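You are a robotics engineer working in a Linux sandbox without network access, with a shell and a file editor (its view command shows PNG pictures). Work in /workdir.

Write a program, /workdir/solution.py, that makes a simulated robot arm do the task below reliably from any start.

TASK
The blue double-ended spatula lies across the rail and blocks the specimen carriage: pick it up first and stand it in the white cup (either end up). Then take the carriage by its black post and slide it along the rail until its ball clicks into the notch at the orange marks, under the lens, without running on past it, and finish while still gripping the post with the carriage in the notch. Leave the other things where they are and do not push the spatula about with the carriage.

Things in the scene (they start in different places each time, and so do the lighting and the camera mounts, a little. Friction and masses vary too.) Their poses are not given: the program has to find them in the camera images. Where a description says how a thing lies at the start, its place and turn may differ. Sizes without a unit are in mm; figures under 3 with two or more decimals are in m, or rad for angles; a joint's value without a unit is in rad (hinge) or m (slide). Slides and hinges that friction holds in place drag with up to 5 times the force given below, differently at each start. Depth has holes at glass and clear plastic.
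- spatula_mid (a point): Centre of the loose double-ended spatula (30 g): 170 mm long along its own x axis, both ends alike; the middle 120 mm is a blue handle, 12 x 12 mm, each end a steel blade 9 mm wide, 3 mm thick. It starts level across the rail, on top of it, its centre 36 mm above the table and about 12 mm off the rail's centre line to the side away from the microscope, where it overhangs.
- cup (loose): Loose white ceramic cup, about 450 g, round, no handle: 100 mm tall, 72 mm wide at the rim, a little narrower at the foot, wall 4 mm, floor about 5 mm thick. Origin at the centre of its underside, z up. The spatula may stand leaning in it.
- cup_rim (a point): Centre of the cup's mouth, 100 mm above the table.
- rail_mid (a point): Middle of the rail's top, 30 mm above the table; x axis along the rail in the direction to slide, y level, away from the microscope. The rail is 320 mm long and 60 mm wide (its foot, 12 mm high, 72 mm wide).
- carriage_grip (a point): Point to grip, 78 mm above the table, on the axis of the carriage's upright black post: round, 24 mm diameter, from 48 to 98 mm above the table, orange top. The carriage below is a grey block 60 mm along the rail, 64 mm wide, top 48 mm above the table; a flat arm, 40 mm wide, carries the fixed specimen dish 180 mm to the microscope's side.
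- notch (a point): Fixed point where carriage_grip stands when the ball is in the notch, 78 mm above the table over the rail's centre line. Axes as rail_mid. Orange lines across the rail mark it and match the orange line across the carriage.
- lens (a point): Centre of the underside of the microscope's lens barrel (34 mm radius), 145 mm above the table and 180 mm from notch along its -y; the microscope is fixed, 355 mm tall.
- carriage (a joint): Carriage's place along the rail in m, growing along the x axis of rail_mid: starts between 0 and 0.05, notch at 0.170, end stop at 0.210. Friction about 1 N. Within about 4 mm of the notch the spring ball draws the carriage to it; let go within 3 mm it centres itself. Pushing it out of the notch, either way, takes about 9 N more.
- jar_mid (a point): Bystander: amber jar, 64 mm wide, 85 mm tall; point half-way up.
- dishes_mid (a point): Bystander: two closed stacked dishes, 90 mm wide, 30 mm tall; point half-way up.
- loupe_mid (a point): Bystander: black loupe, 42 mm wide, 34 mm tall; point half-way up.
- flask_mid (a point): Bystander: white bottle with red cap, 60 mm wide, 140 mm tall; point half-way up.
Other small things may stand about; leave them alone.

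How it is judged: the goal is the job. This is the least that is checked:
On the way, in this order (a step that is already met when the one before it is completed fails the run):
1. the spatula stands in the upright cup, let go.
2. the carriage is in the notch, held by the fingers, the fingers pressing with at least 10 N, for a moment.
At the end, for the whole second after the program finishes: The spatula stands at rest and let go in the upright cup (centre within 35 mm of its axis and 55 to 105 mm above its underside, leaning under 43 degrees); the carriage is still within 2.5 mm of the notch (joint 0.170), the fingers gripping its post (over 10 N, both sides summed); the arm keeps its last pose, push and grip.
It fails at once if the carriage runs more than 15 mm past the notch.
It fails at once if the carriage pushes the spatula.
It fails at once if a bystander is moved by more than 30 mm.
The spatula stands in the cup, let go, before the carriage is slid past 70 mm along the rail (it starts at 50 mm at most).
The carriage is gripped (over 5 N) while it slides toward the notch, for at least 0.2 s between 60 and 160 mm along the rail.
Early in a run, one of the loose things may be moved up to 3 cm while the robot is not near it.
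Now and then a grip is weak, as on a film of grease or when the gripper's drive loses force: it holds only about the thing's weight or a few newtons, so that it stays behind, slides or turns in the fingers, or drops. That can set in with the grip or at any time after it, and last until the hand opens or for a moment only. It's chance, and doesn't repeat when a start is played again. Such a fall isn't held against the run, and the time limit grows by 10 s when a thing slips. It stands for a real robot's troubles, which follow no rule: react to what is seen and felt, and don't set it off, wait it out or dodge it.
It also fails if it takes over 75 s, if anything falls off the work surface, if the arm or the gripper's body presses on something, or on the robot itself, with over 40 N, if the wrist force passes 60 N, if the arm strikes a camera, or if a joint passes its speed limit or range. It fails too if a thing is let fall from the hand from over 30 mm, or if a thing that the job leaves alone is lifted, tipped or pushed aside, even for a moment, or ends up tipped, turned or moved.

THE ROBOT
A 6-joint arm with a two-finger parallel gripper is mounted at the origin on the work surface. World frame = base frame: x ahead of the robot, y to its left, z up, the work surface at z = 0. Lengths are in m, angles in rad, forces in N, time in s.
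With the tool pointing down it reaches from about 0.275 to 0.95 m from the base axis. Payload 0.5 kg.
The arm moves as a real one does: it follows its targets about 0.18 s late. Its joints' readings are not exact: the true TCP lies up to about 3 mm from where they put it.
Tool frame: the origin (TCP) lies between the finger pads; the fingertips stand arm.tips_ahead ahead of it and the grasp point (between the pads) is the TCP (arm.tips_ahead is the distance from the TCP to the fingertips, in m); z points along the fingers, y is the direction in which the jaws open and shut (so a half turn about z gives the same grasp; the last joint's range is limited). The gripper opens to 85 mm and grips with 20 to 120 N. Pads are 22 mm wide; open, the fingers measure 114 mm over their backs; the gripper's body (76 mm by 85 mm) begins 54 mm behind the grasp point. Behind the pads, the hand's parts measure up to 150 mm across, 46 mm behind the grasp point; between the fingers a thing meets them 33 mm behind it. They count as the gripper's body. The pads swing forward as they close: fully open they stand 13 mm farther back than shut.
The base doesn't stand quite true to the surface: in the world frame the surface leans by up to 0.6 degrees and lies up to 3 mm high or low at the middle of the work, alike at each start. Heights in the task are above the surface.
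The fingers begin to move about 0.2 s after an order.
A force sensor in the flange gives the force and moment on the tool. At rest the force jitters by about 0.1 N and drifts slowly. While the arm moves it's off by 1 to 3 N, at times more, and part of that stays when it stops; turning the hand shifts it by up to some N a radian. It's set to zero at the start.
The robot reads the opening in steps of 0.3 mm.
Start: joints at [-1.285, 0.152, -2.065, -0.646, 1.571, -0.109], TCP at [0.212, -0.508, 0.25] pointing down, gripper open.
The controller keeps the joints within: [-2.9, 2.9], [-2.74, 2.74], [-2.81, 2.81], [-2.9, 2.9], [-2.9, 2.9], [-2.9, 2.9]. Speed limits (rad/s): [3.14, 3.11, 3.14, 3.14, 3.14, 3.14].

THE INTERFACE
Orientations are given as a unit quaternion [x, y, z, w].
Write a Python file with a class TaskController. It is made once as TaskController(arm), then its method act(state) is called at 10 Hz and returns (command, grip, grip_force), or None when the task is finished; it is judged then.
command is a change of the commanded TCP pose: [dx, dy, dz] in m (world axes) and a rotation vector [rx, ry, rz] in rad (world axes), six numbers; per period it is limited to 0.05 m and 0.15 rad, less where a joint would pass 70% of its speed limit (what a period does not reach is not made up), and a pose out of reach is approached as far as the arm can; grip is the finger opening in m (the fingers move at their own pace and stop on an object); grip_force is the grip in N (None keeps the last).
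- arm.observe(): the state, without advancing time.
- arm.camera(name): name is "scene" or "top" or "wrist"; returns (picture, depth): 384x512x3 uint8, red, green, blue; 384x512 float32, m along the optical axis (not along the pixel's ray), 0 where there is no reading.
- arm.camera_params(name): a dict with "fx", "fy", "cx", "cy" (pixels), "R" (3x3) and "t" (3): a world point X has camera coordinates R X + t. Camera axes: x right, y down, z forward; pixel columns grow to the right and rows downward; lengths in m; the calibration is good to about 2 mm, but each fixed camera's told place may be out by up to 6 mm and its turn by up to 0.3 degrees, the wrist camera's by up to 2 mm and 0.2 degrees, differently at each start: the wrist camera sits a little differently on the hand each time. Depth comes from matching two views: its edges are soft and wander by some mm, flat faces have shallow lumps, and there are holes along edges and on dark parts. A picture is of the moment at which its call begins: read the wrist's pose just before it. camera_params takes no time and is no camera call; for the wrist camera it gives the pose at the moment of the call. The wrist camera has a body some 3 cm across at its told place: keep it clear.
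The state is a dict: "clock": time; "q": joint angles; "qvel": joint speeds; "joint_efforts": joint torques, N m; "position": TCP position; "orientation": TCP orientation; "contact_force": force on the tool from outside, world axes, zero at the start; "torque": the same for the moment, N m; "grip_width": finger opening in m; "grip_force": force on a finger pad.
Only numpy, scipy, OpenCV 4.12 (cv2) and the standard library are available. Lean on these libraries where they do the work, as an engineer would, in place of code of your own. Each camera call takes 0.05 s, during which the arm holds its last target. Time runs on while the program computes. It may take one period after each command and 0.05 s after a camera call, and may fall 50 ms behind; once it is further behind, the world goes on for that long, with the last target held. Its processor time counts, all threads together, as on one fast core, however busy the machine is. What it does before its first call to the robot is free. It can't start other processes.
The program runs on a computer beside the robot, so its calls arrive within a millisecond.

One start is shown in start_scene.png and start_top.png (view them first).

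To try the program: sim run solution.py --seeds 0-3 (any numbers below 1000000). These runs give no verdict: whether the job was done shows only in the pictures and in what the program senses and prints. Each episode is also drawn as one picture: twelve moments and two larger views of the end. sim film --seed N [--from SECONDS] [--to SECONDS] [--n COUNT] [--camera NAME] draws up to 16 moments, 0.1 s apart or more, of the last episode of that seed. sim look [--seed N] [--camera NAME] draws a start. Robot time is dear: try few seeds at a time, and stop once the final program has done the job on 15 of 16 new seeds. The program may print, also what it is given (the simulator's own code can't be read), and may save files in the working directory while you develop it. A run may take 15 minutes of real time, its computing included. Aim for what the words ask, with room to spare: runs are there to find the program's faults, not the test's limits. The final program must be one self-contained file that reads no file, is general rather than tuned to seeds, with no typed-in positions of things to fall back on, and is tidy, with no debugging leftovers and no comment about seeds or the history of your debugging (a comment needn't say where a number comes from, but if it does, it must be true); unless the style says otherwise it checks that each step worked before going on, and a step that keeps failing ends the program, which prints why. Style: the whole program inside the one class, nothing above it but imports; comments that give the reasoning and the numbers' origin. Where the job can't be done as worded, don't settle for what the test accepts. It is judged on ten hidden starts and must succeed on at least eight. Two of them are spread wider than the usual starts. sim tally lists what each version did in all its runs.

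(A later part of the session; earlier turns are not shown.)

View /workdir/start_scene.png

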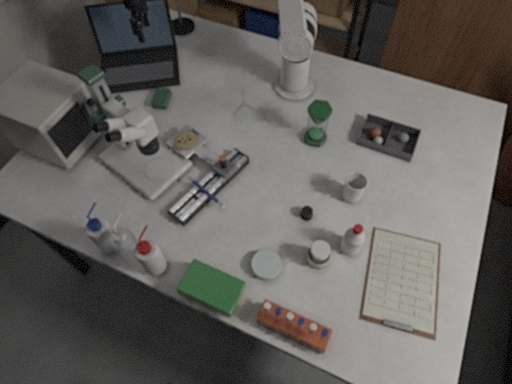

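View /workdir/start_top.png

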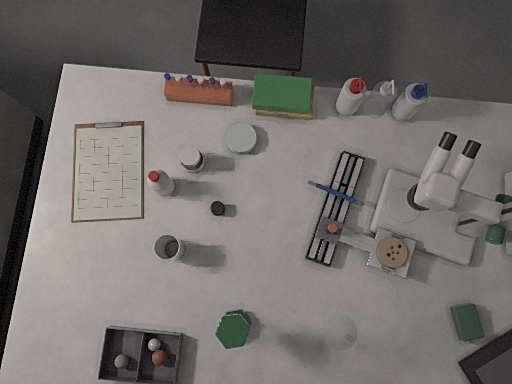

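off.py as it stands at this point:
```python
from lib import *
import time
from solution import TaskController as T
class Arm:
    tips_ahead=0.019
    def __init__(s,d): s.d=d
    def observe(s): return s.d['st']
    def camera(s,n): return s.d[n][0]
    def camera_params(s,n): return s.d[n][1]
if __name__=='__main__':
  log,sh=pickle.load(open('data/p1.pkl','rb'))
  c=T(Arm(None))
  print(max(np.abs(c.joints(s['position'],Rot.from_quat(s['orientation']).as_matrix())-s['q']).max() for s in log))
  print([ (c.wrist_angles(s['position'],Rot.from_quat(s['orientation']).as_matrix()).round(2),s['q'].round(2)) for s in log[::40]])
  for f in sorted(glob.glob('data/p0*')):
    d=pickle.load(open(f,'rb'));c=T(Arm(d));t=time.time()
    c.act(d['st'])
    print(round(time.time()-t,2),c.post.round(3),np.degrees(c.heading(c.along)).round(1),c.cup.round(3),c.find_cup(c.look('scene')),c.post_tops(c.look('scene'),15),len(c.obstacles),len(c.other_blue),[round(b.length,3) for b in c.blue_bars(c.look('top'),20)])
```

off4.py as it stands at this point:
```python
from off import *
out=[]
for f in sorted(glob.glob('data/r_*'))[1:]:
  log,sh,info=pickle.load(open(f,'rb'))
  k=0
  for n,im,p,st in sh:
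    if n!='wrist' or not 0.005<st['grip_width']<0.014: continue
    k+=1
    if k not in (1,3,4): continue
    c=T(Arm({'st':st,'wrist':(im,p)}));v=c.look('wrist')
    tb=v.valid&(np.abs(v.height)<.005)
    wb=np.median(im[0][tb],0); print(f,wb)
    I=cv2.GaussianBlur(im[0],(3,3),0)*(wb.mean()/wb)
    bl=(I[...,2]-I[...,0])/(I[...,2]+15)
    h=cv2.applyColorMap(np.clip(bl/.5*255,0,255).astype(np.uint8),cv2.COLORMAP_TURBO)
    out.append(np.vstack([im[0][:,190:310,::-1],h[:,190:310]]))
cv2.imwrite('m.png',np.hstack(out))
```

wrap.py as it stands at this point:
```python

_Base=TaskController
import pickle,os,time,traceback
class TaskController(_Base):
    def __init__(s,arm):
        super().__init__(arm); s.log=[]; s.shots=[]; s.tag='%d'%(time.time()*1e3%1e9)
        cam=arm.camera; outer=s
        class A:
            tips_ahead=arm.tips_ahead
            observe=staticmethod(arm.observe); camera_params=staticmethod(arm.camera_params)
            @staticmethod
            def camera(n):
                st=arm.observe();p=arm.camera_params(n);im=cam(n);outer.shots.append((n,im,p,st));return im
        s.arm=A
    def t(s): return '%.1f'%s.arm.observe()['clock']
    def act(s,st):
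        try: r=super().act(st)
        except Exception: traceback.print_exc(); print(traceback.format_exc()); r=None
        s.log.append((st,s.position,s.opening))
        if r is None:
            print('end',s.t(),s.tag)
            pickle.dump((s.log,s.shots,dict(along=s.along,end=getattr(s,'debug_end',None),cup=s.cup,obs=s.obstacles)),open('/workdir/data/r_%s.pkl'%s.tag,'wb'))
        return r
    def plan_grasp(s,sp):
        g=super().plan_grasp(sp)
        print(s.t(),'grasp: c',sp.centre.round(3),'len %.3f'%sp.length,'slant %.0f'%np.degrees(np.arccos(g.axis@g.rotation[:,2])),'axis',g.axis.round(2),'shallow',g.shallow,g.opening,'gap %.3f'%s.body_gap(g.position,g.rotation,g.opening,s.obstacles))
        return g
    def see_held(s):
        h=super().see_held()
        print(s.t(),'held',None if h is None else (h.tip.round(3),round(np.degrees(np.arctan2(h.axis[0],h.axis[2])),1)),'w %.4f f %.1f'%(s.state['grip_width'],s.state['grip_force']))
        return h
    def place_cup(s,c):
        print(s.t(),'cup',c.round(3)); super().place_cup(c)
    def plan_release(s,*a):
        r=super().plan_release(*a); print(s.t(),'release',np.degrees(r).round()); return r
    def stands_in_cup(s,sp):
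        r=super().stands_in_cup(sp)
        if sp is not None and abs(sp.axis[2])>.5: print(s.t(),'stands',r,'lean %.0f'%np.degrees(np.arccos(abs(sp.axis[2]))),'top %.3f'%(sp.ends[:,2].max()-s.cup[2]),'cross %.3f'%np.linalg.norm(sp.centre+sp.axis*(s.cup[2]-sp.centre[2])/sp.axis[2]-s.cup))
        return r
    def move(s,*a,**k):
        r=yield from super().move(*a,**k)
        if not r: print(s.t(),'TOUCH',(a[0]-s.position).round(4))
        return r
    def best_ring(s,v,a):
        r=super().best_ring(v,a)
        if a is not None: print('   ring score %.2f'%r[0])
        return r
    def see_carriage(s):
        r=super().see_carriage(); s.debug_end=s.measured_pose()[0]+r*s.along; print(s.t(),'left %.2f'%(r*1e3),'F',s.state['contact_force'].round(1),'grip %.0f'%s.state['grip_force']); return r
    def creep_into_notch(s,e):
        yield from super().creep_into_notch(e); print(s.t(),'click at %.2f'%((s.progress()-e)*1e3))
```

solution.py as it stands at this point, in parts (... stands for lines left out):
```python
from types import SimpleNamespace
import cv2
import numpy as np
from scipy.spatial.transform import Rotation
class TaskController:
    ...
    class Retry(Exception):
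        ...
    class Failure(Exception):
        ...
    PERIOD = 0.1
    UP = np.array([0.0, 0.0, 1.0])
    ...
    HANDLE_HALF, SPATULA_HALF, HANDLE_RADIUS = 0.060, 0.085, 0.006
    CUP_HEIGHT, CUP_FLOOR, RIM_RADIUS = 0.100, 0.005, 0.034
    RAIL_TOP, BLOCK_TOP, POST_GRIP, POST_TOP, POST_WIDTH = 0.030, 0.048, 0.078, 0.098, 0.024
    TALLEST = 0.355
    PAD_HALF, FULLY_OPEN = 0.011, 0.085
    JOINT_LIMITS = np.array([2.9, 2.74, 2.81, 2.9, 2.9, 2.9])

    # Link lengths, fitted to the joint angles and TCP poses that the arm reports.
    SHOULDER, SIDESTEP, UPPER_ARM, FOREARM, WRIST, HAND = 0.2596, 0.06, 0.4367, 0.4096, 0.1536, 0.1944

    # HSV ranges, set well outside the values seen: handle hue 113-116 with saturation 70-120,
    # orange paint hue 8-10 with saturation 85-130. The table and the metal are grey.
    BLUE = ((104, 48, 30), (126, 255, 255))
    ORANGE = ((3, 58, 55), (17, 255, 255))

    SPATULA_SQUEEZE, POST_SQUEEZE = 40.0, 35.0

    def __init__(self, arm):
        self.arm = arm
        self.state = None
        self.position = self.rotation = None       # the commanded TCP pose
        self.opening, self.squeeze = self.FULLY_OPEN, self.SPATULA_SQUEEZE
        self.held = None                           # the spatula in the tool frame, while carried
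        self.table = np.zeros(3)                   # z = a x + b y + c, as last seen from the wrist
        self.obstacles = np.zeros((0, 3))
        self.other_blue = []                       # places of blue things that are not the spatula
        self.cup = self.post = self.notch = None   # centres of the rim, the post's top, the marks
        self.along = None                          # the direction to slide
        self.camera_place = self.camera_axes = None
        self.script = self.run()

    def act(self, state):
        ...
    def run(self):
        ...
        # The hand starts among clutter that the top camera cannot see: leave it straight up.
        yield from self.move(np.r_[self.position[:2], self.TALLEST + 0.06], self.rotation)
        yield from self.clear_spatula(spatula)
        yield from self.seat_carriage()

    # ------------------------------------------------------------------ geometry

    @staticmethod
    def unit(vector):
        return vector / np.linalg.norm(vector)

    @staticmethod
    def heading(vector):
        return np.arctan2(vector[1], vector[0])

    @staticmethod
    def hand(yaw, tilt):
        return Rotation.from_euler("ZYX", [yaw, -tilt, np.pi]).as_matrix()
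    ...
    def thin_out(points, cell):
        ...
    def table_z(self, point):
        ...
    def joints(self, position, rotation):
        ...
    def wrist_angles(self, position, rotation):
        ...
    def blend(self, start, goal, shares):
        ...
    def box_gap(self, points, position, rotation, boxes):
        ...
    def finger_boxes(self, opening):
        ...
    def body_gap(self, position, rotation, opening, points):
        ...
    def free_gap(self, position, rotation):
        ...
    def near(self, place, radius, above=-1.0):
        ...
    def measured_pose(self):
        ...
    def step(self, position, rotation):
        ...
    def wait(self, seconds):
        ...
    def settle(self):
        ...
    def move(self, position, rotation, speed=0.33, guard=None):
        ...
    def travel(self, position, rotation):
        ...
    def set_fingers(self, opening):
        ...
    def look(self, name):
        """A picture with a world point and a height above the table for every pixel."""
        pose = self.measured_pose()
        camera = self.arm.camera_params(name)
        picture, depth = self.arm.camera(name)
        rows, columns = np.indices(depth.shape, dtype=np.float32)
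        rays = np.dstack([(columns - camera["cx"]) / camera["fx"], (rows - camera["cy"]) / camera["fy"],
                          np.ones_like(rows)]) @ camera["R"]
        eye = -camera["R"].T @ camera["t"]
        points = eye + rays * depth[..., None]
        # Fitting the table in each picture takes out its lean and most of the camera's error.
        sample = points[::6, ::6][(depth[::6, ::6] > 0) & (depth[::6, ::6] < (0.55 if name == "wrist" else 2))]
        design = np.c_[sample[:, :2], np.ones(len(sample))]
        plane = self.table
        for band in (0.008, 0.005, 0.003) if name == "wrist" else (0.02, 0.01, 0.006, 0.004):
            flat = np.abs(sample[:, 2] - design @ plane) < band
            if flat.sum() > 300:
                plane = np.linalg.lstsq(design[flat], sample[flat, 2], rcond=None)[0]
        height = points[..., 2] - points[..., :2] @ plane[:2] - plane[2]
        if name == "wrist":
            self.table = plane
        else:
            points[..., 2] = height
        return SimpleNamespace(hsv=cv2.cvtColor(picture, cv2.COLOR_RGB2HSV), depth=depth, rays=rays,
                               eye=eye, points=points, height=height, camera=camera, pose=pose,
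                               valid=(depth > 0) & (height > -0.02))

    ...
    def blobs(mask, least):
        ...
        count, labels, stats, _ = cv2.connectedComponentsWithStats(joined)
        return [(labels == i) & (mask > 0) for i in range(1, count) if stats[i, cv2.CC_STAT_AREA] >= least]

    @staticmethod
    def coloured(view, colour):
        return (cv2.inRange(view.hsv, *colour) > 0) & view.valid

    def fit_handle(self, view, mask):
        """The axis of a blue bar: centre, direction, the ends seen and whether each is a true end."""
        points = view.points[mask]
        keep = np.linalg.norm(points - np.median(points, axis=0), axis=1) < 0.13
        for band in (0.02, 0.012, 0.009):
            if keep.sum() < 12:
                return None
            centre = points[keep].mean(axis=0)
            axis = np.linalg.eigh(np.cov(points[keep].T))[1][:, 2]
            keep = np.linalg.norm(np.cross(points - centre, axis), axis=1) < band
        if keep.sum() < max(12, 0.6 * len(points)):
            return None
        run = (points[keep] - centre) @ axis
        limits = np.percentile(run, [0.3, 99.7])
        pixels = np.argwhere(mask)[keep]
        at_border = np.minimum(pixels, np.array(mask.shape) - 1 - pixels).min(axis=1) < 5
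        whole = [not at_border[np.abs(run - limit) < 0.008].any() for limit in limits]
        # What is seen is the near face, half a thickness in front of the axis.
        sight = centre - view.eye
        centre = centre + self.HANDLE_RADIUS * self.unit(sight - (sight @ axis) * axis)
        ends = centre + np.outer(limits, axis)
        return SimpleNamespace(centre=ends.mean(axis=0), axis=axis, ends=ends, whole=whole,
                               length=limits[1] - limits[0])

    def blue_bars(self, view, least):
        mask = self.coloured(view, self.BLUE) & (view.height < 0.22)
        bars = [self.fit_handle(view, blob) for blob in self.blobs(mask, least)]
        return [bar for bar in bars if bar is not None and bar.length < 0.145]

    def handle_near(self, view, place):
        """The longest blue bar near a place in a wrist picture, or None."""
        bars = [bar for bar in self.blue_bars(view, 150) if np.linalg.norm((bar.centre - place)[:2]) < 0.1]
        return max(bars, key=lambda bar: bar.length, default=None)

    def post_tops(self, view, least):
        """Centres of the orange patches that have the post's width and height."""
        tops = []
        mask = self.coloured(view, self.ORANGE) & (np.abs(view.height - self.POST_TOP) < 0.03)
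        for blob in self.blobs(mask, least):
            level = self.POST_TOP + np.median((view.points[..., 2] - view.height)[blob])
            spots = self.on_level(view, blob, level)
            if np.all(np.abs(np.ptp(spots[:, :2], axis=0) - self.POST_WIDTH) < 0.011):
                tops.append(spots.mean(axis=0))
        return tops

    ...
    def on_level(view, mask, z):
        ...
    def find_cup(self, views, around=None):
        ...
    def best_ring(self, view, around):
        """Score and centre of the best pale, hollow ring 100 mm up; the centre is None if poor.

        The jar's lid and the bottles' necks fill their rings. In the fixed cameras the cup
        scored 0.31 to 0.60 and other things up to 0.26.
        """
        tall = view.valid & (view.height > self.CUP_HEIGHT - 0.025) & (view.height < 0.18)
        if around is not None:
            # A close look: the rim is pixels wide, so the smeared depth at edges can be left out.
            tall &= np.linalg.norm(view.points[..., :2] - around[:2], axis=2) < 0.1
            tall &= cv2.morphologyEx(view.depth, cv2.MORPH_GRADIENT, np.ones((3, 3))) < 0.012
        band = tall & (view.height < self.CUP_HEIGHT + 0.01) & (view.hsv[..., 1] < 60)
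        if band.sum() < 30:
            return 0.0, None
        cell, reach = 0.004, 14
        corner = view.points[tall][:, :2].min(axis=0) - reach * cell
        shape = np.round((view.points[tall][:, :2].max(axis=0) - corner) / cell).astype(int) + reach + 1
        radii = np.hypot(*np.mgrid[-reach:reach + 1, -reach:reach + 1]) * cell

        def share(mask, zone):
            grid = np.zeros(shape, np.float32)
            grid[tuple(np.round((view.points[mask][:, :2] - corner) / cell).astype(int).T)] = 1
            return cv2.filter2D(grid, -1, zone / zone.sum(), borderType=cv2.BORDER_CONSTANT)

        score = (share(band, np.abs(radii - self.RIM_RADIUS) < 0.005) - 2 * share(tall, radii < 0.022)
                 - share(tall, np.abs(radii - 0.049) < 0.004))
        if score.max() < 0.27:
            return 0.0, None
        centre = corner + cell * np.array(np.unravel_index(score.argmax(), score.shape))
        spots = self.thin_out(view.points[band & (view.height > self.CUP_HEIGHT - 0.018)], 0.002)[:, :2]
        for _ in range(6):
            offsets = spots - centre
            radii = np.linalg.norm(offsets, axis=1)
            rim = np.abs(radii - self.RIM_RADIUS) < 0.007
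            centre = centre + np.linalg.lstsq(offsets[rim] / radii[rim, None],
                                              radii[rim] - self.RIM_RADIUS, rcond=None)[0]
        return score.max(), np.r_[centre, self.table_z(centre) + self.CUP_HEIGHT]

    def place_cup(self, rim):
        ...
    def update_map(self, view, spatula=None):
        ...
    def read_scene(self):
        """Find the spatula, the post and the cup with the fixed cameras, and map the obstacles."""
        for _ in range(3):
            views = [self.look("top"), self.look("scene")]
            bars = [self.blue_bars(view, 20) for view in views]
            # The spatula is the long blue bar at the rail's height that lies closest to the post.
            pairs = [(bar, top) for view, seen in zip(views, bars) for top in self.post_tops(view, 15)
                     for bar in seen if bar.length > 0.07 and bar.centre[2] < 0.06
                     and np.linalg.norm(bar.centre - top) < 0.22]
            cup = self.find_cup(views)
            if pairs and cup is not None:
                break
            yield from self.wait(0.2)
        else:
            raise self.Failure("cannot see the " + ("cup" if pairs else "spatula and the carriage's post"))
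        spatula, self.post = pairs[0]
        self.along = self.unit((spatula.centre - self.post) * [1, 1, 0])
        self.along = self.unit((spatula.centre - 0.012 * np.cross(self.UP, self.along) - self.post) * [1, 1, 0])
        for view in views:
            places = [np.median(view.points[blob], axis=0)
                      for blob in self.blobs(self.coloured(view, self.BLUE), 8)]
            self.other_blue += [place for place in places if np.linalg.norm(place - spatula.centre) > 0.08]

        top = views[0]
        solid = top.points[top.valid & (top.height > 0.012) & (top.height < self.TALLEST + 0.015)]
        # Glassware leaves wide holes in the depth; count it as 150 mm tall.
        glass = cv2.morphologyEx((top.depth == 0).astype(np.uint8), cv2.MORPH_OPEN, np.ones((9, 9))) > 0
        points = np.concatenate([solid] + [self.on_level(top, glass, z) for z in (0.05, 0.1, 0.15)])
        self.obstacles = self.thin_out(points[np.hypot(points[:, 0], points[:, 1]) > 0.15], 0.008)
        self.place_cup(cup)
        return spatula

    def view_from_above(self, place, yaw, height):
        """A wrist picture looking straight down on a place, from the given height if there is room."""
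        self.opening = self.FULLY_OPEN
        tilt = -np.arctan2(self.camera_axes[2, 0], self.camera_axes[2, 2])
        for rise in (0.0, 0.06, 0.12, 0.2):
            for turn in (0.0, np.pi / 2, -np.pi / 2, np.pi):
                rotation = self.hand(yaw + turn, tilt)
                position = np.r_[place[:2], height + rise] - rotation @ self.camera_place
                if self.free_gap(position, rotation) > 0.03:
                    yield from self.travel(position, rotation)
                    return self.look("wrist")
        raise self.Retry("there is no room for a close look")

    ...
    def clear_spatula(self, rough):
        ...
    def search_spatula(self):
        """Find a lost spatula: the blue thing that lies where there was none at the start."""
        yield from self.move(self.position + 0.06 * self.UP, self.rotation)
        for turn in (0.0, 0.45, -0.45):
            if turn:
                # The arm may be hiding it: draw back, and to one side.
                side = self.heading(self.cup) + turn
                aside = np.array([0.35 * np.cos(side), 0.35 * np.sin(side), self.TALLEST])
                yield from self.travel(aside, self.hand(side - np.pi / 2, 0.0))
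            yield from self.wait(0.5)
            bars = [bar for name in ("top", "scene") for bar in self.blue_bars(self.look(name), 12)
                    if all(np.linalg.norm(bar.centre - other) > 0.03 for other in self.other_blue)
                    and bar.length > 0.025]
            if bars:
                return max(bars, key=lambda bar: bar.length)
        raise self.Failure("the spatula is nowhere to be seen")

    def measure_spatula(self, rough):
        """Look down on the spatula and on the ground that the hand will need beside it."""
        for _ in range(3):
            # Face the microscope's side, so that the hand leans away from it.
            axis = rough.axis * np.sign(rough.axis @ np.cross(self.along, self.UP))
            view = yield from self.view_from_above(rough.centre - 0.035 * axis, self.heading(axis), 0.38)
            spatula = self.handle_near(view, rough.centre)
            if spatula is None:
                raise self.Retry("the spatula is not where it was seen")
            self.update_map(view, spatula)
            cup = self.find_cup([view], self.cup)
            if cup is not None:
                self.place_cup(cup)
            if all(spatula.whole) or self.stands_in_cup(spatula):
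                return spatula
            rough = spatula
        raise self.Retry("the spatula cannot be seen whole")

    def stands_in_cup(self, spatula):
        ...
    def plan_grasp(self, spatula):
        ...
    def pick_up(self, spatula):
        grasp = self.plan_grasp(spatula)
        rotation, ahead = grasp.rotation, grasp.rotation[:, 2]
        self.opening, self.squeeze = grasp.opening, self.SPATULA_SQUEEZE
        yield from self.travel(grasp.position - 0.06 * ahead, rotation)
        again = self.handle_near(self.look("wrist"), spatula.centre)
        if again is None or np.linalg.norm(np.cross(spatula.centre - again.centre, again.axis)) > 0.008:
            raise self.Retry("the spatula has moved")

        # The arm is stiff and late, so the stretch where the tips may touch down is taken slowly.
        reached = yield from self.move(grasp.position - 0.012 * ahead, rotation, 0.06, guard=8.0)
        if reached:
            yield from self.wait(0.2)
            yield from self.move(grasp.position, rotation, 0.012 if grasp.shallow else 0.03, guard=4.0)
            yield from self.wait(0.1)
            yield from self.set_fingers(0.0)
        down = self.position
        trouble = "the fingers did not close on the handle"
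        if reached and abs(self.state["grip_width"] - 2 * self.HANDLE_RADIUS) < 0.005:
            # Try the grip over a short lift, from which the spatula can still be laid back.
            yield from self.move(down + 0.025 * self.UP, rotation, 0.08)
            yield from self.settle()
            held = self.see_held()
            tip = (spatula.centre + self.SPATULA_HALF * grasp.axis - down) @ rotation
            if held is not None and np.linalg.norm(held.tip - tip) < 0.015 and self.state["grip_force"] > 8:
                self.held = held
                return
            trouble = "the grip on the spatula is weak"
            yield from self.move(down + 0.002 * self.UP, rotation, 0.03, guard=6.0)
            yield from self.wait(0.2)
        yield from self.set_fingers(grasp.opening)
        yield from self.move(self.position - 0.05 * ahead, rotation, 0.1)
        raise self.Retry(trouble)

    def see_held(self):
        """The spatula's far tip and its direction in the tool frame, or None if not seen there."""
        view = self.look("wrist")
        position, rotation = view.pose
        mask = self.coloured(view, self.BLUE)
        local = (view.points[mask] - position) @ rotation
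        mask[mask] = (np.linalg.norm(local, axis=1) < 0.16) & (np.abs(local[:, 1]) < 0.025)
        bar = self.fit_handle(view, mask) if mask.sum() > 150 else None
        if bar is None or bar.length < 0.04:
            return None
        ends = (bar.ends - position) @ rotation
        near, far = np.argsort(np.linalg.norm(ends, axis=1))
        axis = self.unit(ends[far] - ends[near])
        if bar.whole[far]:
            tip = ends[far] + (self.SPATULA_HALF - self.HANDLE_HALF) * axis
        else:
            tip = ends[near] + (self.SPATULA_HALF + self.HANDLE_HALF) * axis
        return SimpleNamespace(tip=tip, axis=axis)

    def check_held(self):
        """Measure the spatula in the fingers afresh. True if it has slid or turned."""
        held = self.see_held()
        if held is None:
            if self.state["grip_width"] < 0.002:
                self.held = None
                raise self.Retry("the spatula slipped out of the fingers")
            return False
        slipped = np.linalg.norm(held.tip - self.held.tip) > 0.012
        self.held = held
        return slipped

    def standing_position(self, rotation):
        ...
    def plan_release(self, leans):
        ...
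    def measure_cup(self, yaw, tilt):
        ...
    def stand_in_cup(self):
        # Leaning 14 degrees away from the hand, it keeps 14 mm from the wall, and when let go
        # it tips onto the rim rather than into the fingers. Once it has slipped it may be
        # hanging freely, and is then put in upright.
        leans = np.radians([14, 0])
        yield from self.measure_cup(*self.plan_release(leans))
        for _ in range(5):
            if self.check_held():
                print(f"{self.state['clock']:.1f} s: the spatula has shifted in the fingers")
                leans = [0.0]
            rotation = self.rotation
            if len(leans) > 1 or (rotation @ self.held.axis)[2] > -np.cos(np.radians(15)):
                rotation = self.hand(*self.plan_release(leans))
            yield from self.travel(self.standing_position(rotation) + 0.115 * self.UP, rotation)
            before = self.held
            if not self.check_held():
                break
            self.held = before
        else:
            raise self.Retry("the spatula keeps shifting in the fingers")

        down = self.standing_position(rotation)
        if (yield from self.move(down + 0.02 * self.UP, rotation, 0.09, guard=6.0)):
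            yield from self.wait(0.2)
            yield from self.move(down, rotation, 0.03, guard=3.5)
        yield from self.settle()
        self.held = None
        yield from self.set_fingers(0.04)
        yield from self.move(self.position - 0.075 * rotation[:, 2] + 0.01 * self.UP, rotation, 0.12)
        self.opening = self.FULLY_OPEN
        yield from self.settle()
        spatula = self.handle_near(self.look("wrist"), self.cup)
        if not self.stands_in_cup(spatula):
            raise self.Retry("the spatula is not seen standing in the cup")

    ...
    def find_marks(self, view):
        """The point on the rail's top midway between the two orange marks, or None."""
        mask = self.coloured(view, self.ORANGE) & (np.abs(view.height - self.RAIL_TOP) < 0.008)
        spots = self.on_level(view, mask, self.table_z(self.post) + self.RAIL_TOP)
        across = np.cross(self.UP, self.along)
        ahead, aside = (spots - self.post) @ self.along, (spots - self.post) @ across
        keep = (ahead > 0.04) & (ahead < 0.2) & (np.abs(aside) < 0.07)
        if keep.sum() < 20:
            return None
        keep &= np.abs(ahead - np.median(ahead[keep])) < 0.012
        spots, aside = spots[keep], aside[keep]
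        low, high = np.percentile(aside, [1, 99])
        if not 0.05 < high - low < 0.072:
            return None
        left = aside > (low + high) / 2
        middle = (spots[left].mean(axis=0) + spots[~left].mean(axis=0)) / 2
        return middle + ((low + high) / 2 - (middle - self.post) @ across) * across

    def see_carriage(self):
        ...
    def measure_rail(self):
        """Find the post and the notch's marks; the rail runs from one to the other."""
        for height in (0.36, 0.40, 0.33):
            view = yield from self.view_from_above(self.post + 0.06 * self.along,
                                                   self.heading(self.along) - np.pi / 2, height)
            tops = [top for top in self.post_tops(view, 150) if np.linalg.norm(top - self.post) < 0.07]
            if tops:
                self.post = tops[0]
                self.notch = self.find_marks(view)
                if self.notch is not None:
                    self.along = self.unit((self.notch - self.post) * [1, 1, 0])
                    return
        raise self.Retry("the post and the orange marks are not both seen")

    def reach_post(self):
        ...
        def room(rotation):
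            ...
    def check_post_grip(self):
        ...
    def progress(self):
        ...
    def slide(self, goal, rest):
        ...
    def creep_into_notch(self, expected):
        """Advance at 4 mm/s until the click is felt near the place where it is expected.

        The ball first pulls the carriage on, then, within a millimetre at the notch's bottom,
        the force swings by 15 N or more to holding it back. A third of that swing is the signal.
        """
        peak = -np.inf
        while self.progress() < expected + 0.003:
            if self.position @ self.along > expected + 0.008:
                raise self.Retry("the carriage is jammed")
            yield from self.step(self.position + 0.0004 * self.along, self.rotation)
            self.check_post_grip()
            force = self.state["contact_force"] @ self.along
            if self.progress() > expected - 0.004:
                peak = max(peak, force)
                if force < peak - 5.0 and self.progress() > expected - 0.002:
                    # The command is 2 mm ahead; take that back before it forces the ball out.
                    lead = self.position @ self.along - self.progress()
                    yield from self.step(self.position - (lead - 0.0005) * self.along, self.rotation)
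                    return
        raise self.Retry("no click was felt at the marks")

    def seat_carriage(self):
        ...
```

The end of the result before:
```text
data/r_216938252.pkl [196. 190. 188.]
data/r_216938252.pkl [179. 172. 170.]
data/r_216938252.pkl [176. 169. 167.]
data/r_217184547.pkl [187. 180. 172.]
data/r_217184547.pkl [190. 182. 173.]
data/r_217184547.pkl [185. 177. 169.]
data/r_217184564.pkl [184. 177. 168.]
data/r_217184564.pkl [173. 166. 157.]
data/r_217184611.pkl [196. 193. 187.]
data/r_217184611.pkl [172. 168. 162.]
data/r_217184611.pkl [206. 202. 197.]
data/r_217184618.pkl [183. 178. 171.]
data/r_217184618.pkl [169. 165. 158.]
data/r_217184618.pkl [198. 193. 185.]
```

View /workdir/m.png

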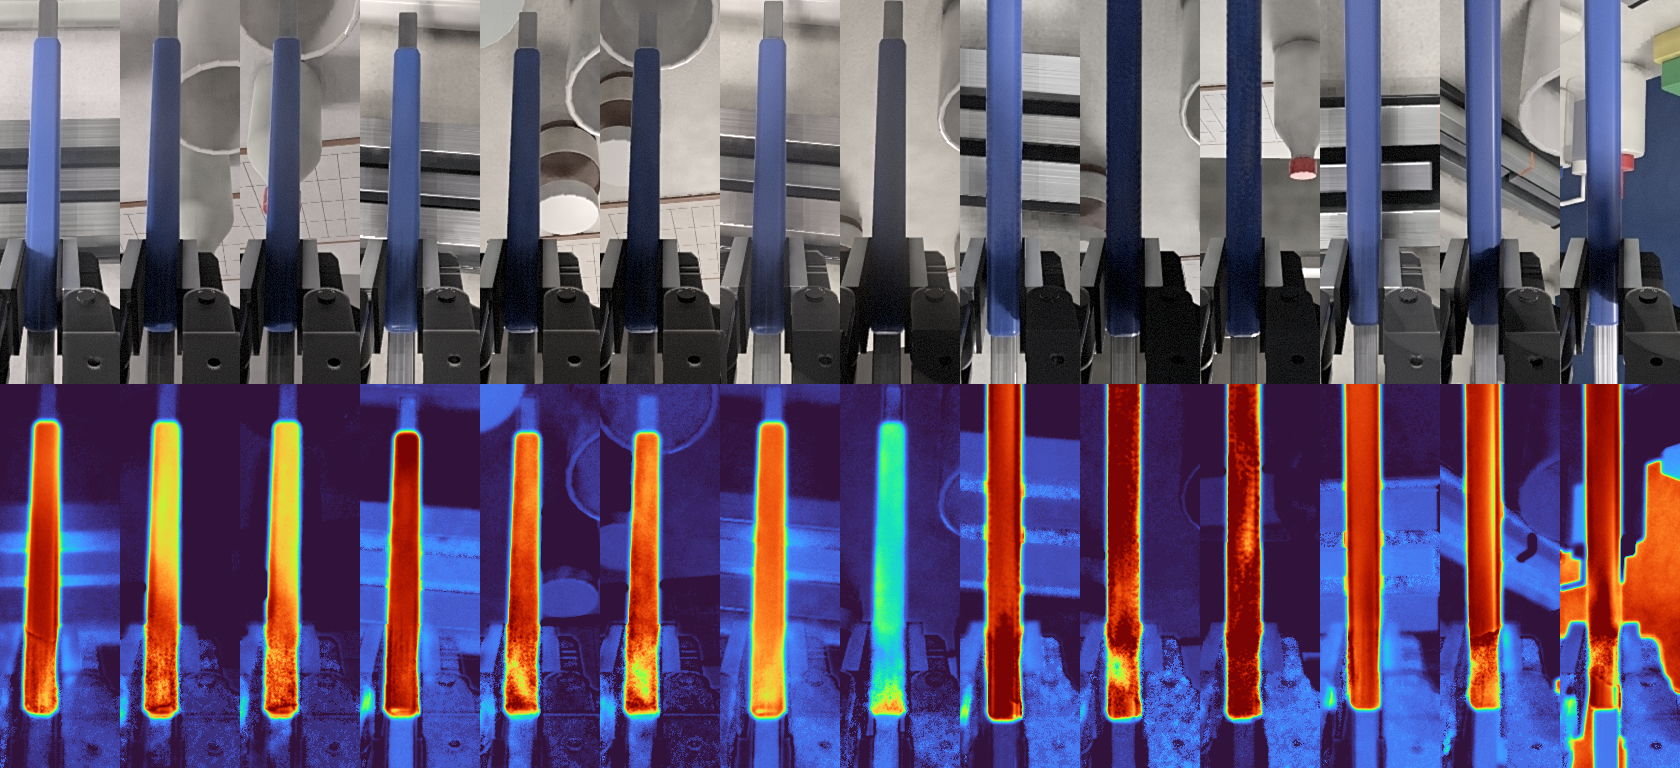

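```bash
cd /workdir; cat > off4.py <<'E'
from off import *
out=[]
for f in sorted(glob.glob('data/r_*'))[1:]:
  log,sh,info=pickle.load(open(f,'rb'))
  k=0
  for n,im,p,st in sh:
    if n!='wrist' or st['grip_width']<0.08 or st['position'][2]<.2 or p['R'][2,2]>-.99: continue
    c=T(Arm({'st':st,'wrist':(im,p)}));v=c.look('wrist')
    tb=v.valid&(np.abs(v.height)<.005)
    wb=np.median(im[0][tb],0)
    I=im[0]*(wb.mean()/wb)
    bl=(I[...,0]-I[...,2])/(I[...,0]+15)
    h=cv2.applyColorMap(np.clip(bl/.5*255,0,255).astype(np.uint8),cv2.COLORMAP_TURBO)
    out.append(np.hstack([im[0][60:240,:,::-1],h[60:240]]))
if len(out)%2: out.append(out[0]*0)
cv2.imwrite('m.png',np.vstack([np.hstack(out[i:i+2]) for i in range(0,len(out),2)]))
E
python3 off4.py
```

View /workdir/m.png

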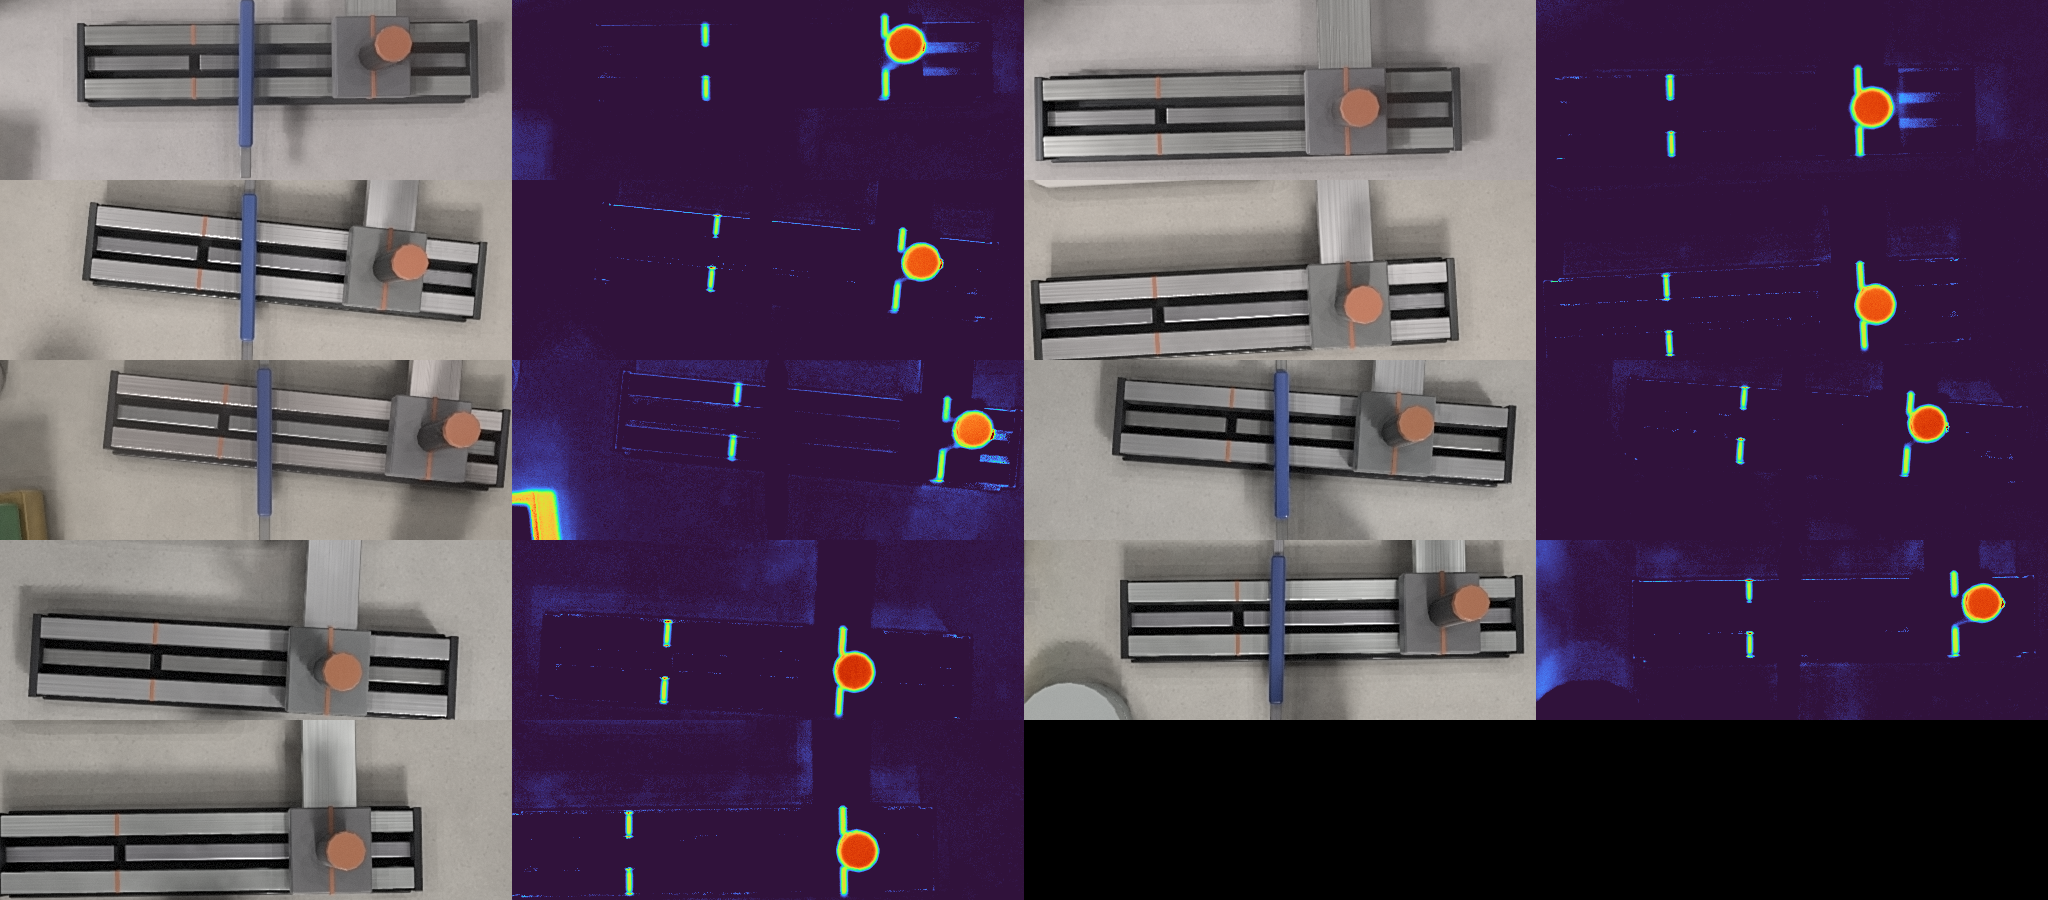

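```bash
cd /workdir; python3 - <<'E'
s=open('solution.py').read()
def rep(a,b,n=1):
    global s
    assert s.count(a)>=1,a
    s=s.replace(a,b)
def between(a,b,new):
    global s
    i=s.index(a);j=s.index(b,i);s=s[:i]+new+s[j:]
between("    # HSV ranges","    SPATULA_SQUEEZE",'''    # Colour is one number per pixel, warmth = (red - blue) / (the greater + 15), with the table
    # made grey. Measured: post's top 0.4, orange lines 0.25, bare metal 0 to -0.15, and the
    # handle -0.3 to -0.5, fading to -0.18 in glare; so blue is tried at two levels.
    ORANGE, BLUES = 0.14, (-0.22, -0.13)

''')
rep('''        return SimpleNamespace(hsv=cv2.cvtColor(picture, cv2.COLOR_RGB2HSV), depth=depth, rays=rays,
                               eye=eye, points=points, height=height, camera=camera, pose=pose,
                               valid=(depth > 0) & (height > -0.02))
''','''        red, _, blue = cv2.split(cv2.GaussianBlur(picture, (3, 3), 0).astype(np.float32))
        bare = ((depth > 0) & (np.abs(height) < 0.005))[::4, ::4]
        if bare.sum() > 300:
            blue *= np.median(red[::4, ::4][bare] / (blue[::4, ::4][bare] + 1e-3))
        # Leave out the floor, and the walls, which may be blue.
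        valid = (depth > 0) & (height > -0.02) & (np.hypot(points[..., 0], points[..., 1]) < 1.1)
        return SimpleNamespace(warmth=(red - blue) / (np.maximum(red, blue) + 15), valid=valid, depth=depth,
                               rays=rays, eye=eye, points=points, height=height, camera=camera, pose=pose)
''')
between("    @staticmethod\n    def coloured","    def fit_handle","")
between("    def blue_bars","    def post_tops",'''    def blue_bars(self, view, zone, width):
        """The blue bars in a zone of the picture that are at least `width` pixels wide, longest first."""
        bars = []
        for level in self.BLUES:
            mask = (view.valid & zone & (view.warmth < level)).astype(np.uint8)
            broad = cv2.morphologyEx(cv2.morphologyEx(mask, cv2.MORPH_CLOSE, np.ones((3, 3))),
                                     cv2.MORPH_OPEN, np.ones((width, width)))
            bars += [self.fit_handle(view, blob) for blob in self.blobs(mask & broad, 8 * width ** 2 + 12)]
        return sorted((bar for bar in bars if bar is not None and 0.025 < bar.length < 0.135),
                      key=lambda bar: -bar.length)

    def handle_near(self, place):
        """A wrist picture, and the longest blue bar in it near a place (None if there is none)."""
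        view = self.look("wrist")
        zone = (np.linalg.norm(view.points[..., :2] - place[:2], axis=2) < 0.15) & (view.height < 0.2)
        return view, next(iter(self.blue_bars(view, zone, 5)), None)

''')
rep("mask = self.coloured(view, self.ORANGE) & (np.abs(view.height - self.POST_TOP) < 0.03)","mask = view.valid & (view.warmth > 1.5 * self.ORANGE) & (np.abs(view.height - self.POST_TOP) < 0.03)")
rep("self.coloured(view, self.ORANGE) &","view.valid & (view.warmth > self.ORANGE) &")
rep("(view.hsv[..., 1] < 60)","(np.abs(view.warmth) < 0.2)")
rep("bars = [self.blue_bars(view, 20) for view in views]","bars = [self.blue_bars(view, view.height < 0.2, 1) for view in views]")
rep('''            # The spatula is the long blue bar at the rail's height that lies closest to the post.
''','''            # The spatula is the long blue bar at the rail's height that lies near the post.
''')
rep("np.linalg.norm(bar.centre - top) < 0.22]","np.linalg.norm(bar.centre - top) < 0.2]")
between("        for view in views:\n            places","\n        top = views[0]",'''        self.other_blue = [bar.centre for seen in bars for bar in seen
                           if np.linalg.norm(bar.centre - spatula.centre) > 0.08]
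''')
rep('''        points = np.concatenate([solid] + [self.on_level(top, glass, z) for z in (0.05, 0.1, 0.15)])
''','''        # The camera sees tops only; things lower than the microscope's head reach down to the table.
        sides = [solid[(solid[:, 2] > drop + 0.03) & (solid[:, 2] < 0.22)] - drop * self.UP
                 for drop in (0.04, 0.08, 0.12)]
        points = np.concatenate([solid] + sides + [self.on_level(top, glass, z) for z in (0.05, 0.1, 0.15)])
''')
rep('''    def view_from_above(self, place, yaw, height):
        """A wrist picture looking straight down on a place, from the given height if there is room."""''','''    def hover_over(self, place, yaw, height):
        """Bring the wrist camera straight over a place, at the given height if there is room."""''')
rep('''                    return self.look("wrist")
        raise self.Retry("there is no room for a close''','''                    return
        raise self.Retry("there is no room for a close''')
rep('''            view = yield from self.view_from_above(self.post + 0.06 * self.along,
                                                   self.heading(self.along) - np.pi / 2, height)
''','''            yield from self.hover_over(self.post + 0.06 * self.along, self.heading(self.along) - np.pi / 2, height)
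            view = self.look("wrist")
''')
between('            bars = [bar for name in ("top", "scene")','        raise self.Failure("the spatula is nowhere','''            for view in (self.look("top"), self.look("scene")):
                for bar in self.blue_bars(view, view.height < 0.2, 1):
                    if all(np.linalg.norm(bar.centre - other) > 0.025 for other in self.other_blue):
                        return bar
''')
between('            view = yield from self.view_from_above(rough','            self.update_map','''            yield from self.hover_over(rough.centre - 0.035 * axis, self.heading(axis), 0.38)
            view, spatula = self.handle_near(rough.centre)
            if spatula is None:
                break
''')
rep('''            if all(spatula.whole) or self.stands_in_cup(spatula):
                return spatula
            rough = spatula
        raise self.Retry("the spatula cannot be seen whole")''','''            if spatula.length > 0.108 or self.stands_in_cup(spatula):
                return spatula
            rough = spatula
        self.other_blue.append(rough.centre)
        raise self.Retry("the blue thing seen from afar is not the spatula")''')
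rep('again = self.handle_near(self.look("wrist"), spatula.centre)','_, again = self.handle_near(spatula.centre)')
rep('''        spatula = self.handle_near(self.look("wrist"), self.cup)
        if not self.stands_in_cup(spatula):''','''        if not self.stands_in_cup(self.handle_near(self.cup)[1]):''')
between("    def see_held","    def check_held",'''    def see_held(self, tip):
        """The spatula's far tip and direction in the tool frame; None if it is not seen there.

        If neither end of the handle shows clearly, the tip is taken to be as far out as `tip`.
        """
        view = self.look("wrist")
        position, rotation = view.pose
        local = (view.points - position) @ rotation
        zone = (np.linalg.norm(local, axis=2) < 0.16) & (np.abs(local[..., 1]) < 0.02)
        bars = self.blue_bars(view, zone, 5)
        if not bars:
            return None
        bar = bars[0]
        ends = (bar.ends - position) @ rotation
        near, far = np.argsort(np.linalg.norm(ends, axis=1))
        axis = self.unit(ends[far] - ends[near])
        if bar.length > 0.108 and bar.whole[far]:
            tip = ends[far] + (self.SPATULA_HALF - self.HANDLE_HALF) * axis
        elif not bar.whole[far] and ends[near] @ axis < 0.025:
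            tip = ends[near] + (self.SPATULA_HALF + self.HANDLE_HALF) * axis
        else:
            tip = ends[near] + (np.linalg.norm(tip) - ends[near] @ axis) * axis
        return SimpleNamespace(tip=tip, axis=axis)

''')
rep('''            held = self.see_held()
            tip = (spatula.centre + self.SPATULA_HALF * grasp.axis - down) @ rotation
''','''            tip = (spatula.centre + self.SPATULA_HALF * grasp.axis - down) @ rotation
            held = self.see_held(tip)
''')
rep("held = self.see_held()","held = self.see_held(self.held.tip)")
rep("expected + 0.008","expected + 0.011")
rep('''the force swings by 15 N or more to holding it back. A third of that swing is the signal.''','''it holds it back: the force swings by 9 to 15 N, and the first 5 N of that are the signal.''')
rep("The command is 2 mm ahead;","The command is 2 to 4 mm ahead;")
open('solution.py','w').write(s)
w=open('wrap.py').read().replace("def see_held(s):","def see_held(s,t):").replace("super().see_held()","super().see_held(t)")
open('wrap.py','w').write(w)
E
cat > off5.py <<'E'
from off import *
for f in sorted(glob.glob('data/p0*')):
    d=pickle.load(open(f,'rb'));c=T(Arm(d));t=time.time()
    c.act(d['st']);t=time.time()-t
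    o=[]
    for n in ('top','scene'):
        v=c.look(n);o.append([(round(float(b.length),3),b.centre.round(2).tolist()) for b in c.blue_bars(v,v.height<.2,1)]); o.append(round(float(c.best_ring(v,None)[0]),2))
    print(round(t,2),c.post.round(3),c.cup.round(3),len(c.obstacles),o)
for f in sorted(glob.glob('data/r_*'))[1:]:
  log,sh,info=pickle.load(open(f,'rb'))
  for n,im,p,st in sh:
    if n!='wrist': continue
    c=T(Arm({'st':st,'wrist':(im,p)}))
    if 0.005<st['grip_width']<0.014: h=c.see_held(np.array([.2,0,0]));print('held',h.tip.round(3),end=' ')
    elif st['grip_width']>.03:
        v,b=c.handle_near(st['position']); print(b and round(b.length,3),end=' ')
  print()
E
python3 off5.py
```

```text
0.27 [ 0.489 -0.069  0.098] [0.566 0.292 0.1  ] 13130 [[(0.111, [0.59, -0.05, 0.03])], 0.44, [(0.109, [0.59, -0.06, 0.03]), (0.044, [0.23, 0.17, 0.16])], 0.6]
0.25 [ 0.444 -0.045  0.098] [0.643 0.24  0.1  ] 13013 [[(0.125, [0.91, 0.45, 0.06]), (0.12, [0.56, -0.04, 0.03]), (0.113, [0.56, -0.04, 0.03])], 0.48, [(0.113, [0.55, -0.04, 0.03]), (0.102, [0.55, -0.04, 0.03])], 0.57]
0.23 [0.456 0.1   0.098] [0.515 0.301 0.1  ] 12991 [[(0.113, [0.57, 0.09, 0.03])], 0.37, [(0.106, [0.57, 0.09, 0.03])], 0.52]
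0.23 [ 0.489 -0.13   0.098] [0.549 0.171 0.1  ] 12681 [[(0.12, [0.58, -0.11, 0.03]), (0.115, [0.58, -0.11, 0.03])], 0.39, [(0.099, [0.57, -0.11, 0.03])], 0.45]
0.21 [ 0.437 -0.115  0.098] [0.389 0.293 0.1  ] 13004 [[(0.13, [0.91, 0.39, 0.05]), (0.114, [0.54, -0.09, 0.03]), (0.105, [0.54, -0.09, 0.03]), (0.05, [0.89, 0.45, 0.09])], 0.36, [(0.113, [0.54, -0.09, 0.03]), (0.095, [0.54, -0.09, 0.03]), (0.041, [0.31, -0.45, 0.03])], 0.55]
0.22 [ 0.515 -0.09   0.098] [0.606 0.209 0.1  ] 12910 [[(0.134, [0.91, 0.45, 0.05]), (0.115, [0.9, 0.38, 0.06]), (0.115, [0.61, -0.09, 0.03])], 0.36, [(0.116, [0.61, -0.09, 0.03]), (0.094, [0.61, -0.09, 0.03])], 0.46]
0.21 [0.476 0.09  0.098] [0.544 0.236 0.1  ] 13485 [[(0.113, [0.61, 0.11, 0.03]), (0.093, [0.9, 0.44, 0.07]), (0.089, [0.9, 0.31, 0.07]), (0.067, [0.89, 0.44, 0.08])], 0.35, [(0.116, [0.61, 0.11, 0.03]), (0.097, [0.61, 0.11, 0.03])], 0.5]
0.23 [0.507 0.014 0.098] [0.496 0.142 0.1  ] 13831 [[(0.12, [0.64, 0.0, 0.03]), (0.113, [0.64, 0.0, 0.03])], 0.31, [(0.113, [0.63, 0.0, 0.03]), (0.107, [0.63, 0.0, 0.03]), (0.031, [0.9, 0.17, 0.06])], 0.37]
0.21 [ 0.439 -0.056  0.098] [0.667 0.24  0.1  ] 13807 [[(0.112, [0.55, -0.03, 0.03]), (0.103, [0.9, 0.32, 0.07])], 0.39, [(0.115, [0.55, -0.03, 0.03]), (0.101, [0.55, -0.03, 0.03])], 0.59]
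0.19 [0.524 0.012 0.098] [0.611 0.147 0.1  ] 12910 [[(0.127, [0.91, 0.45, 0.05]), (0.117, [0.61, -0.03, 0.03])], 0.44, [(0.102, [0.6, -0.02, 0.03]), (0.052, [0.03, -0.65, 0.09])], 0.59]
0.12 0.121 held [ 0.096 -0.002  0.091] held [ 0.095 -0.002  0.089] held [ 0.095 -0.002  0.089] held [ 0.095 -0.003  0.09 ] 0.086 None 
0.122 0.123 held [ 0.092 -0.003  0.098] held [ 0.09  -0.003  0.095] held [ 0.09  -0.003  0.095] held [ 0.09  -0.003  0.095] 0.088 None 
0.121 0.122 held [ 0.095 -0.     0.091] held [ 0.093 -0.001  0.088] held [ 0.094 -0.001  0.088] 
0.122 0.118 held [ 0.121 -0.002  0.042] held [ 0.122 -0.002  0.042] held [ 0.122 -0.002  0.042] held [ 0.122 -0.002  0.042] 0.065 None 
0.122 0.119 held [ 0.122 -0.002  0.035] held [ 0.122 -0.002  0.034] held [ 0.122 -0.002  0.034] held [ 0.122 -0.002  0.034] 0.059 None
```

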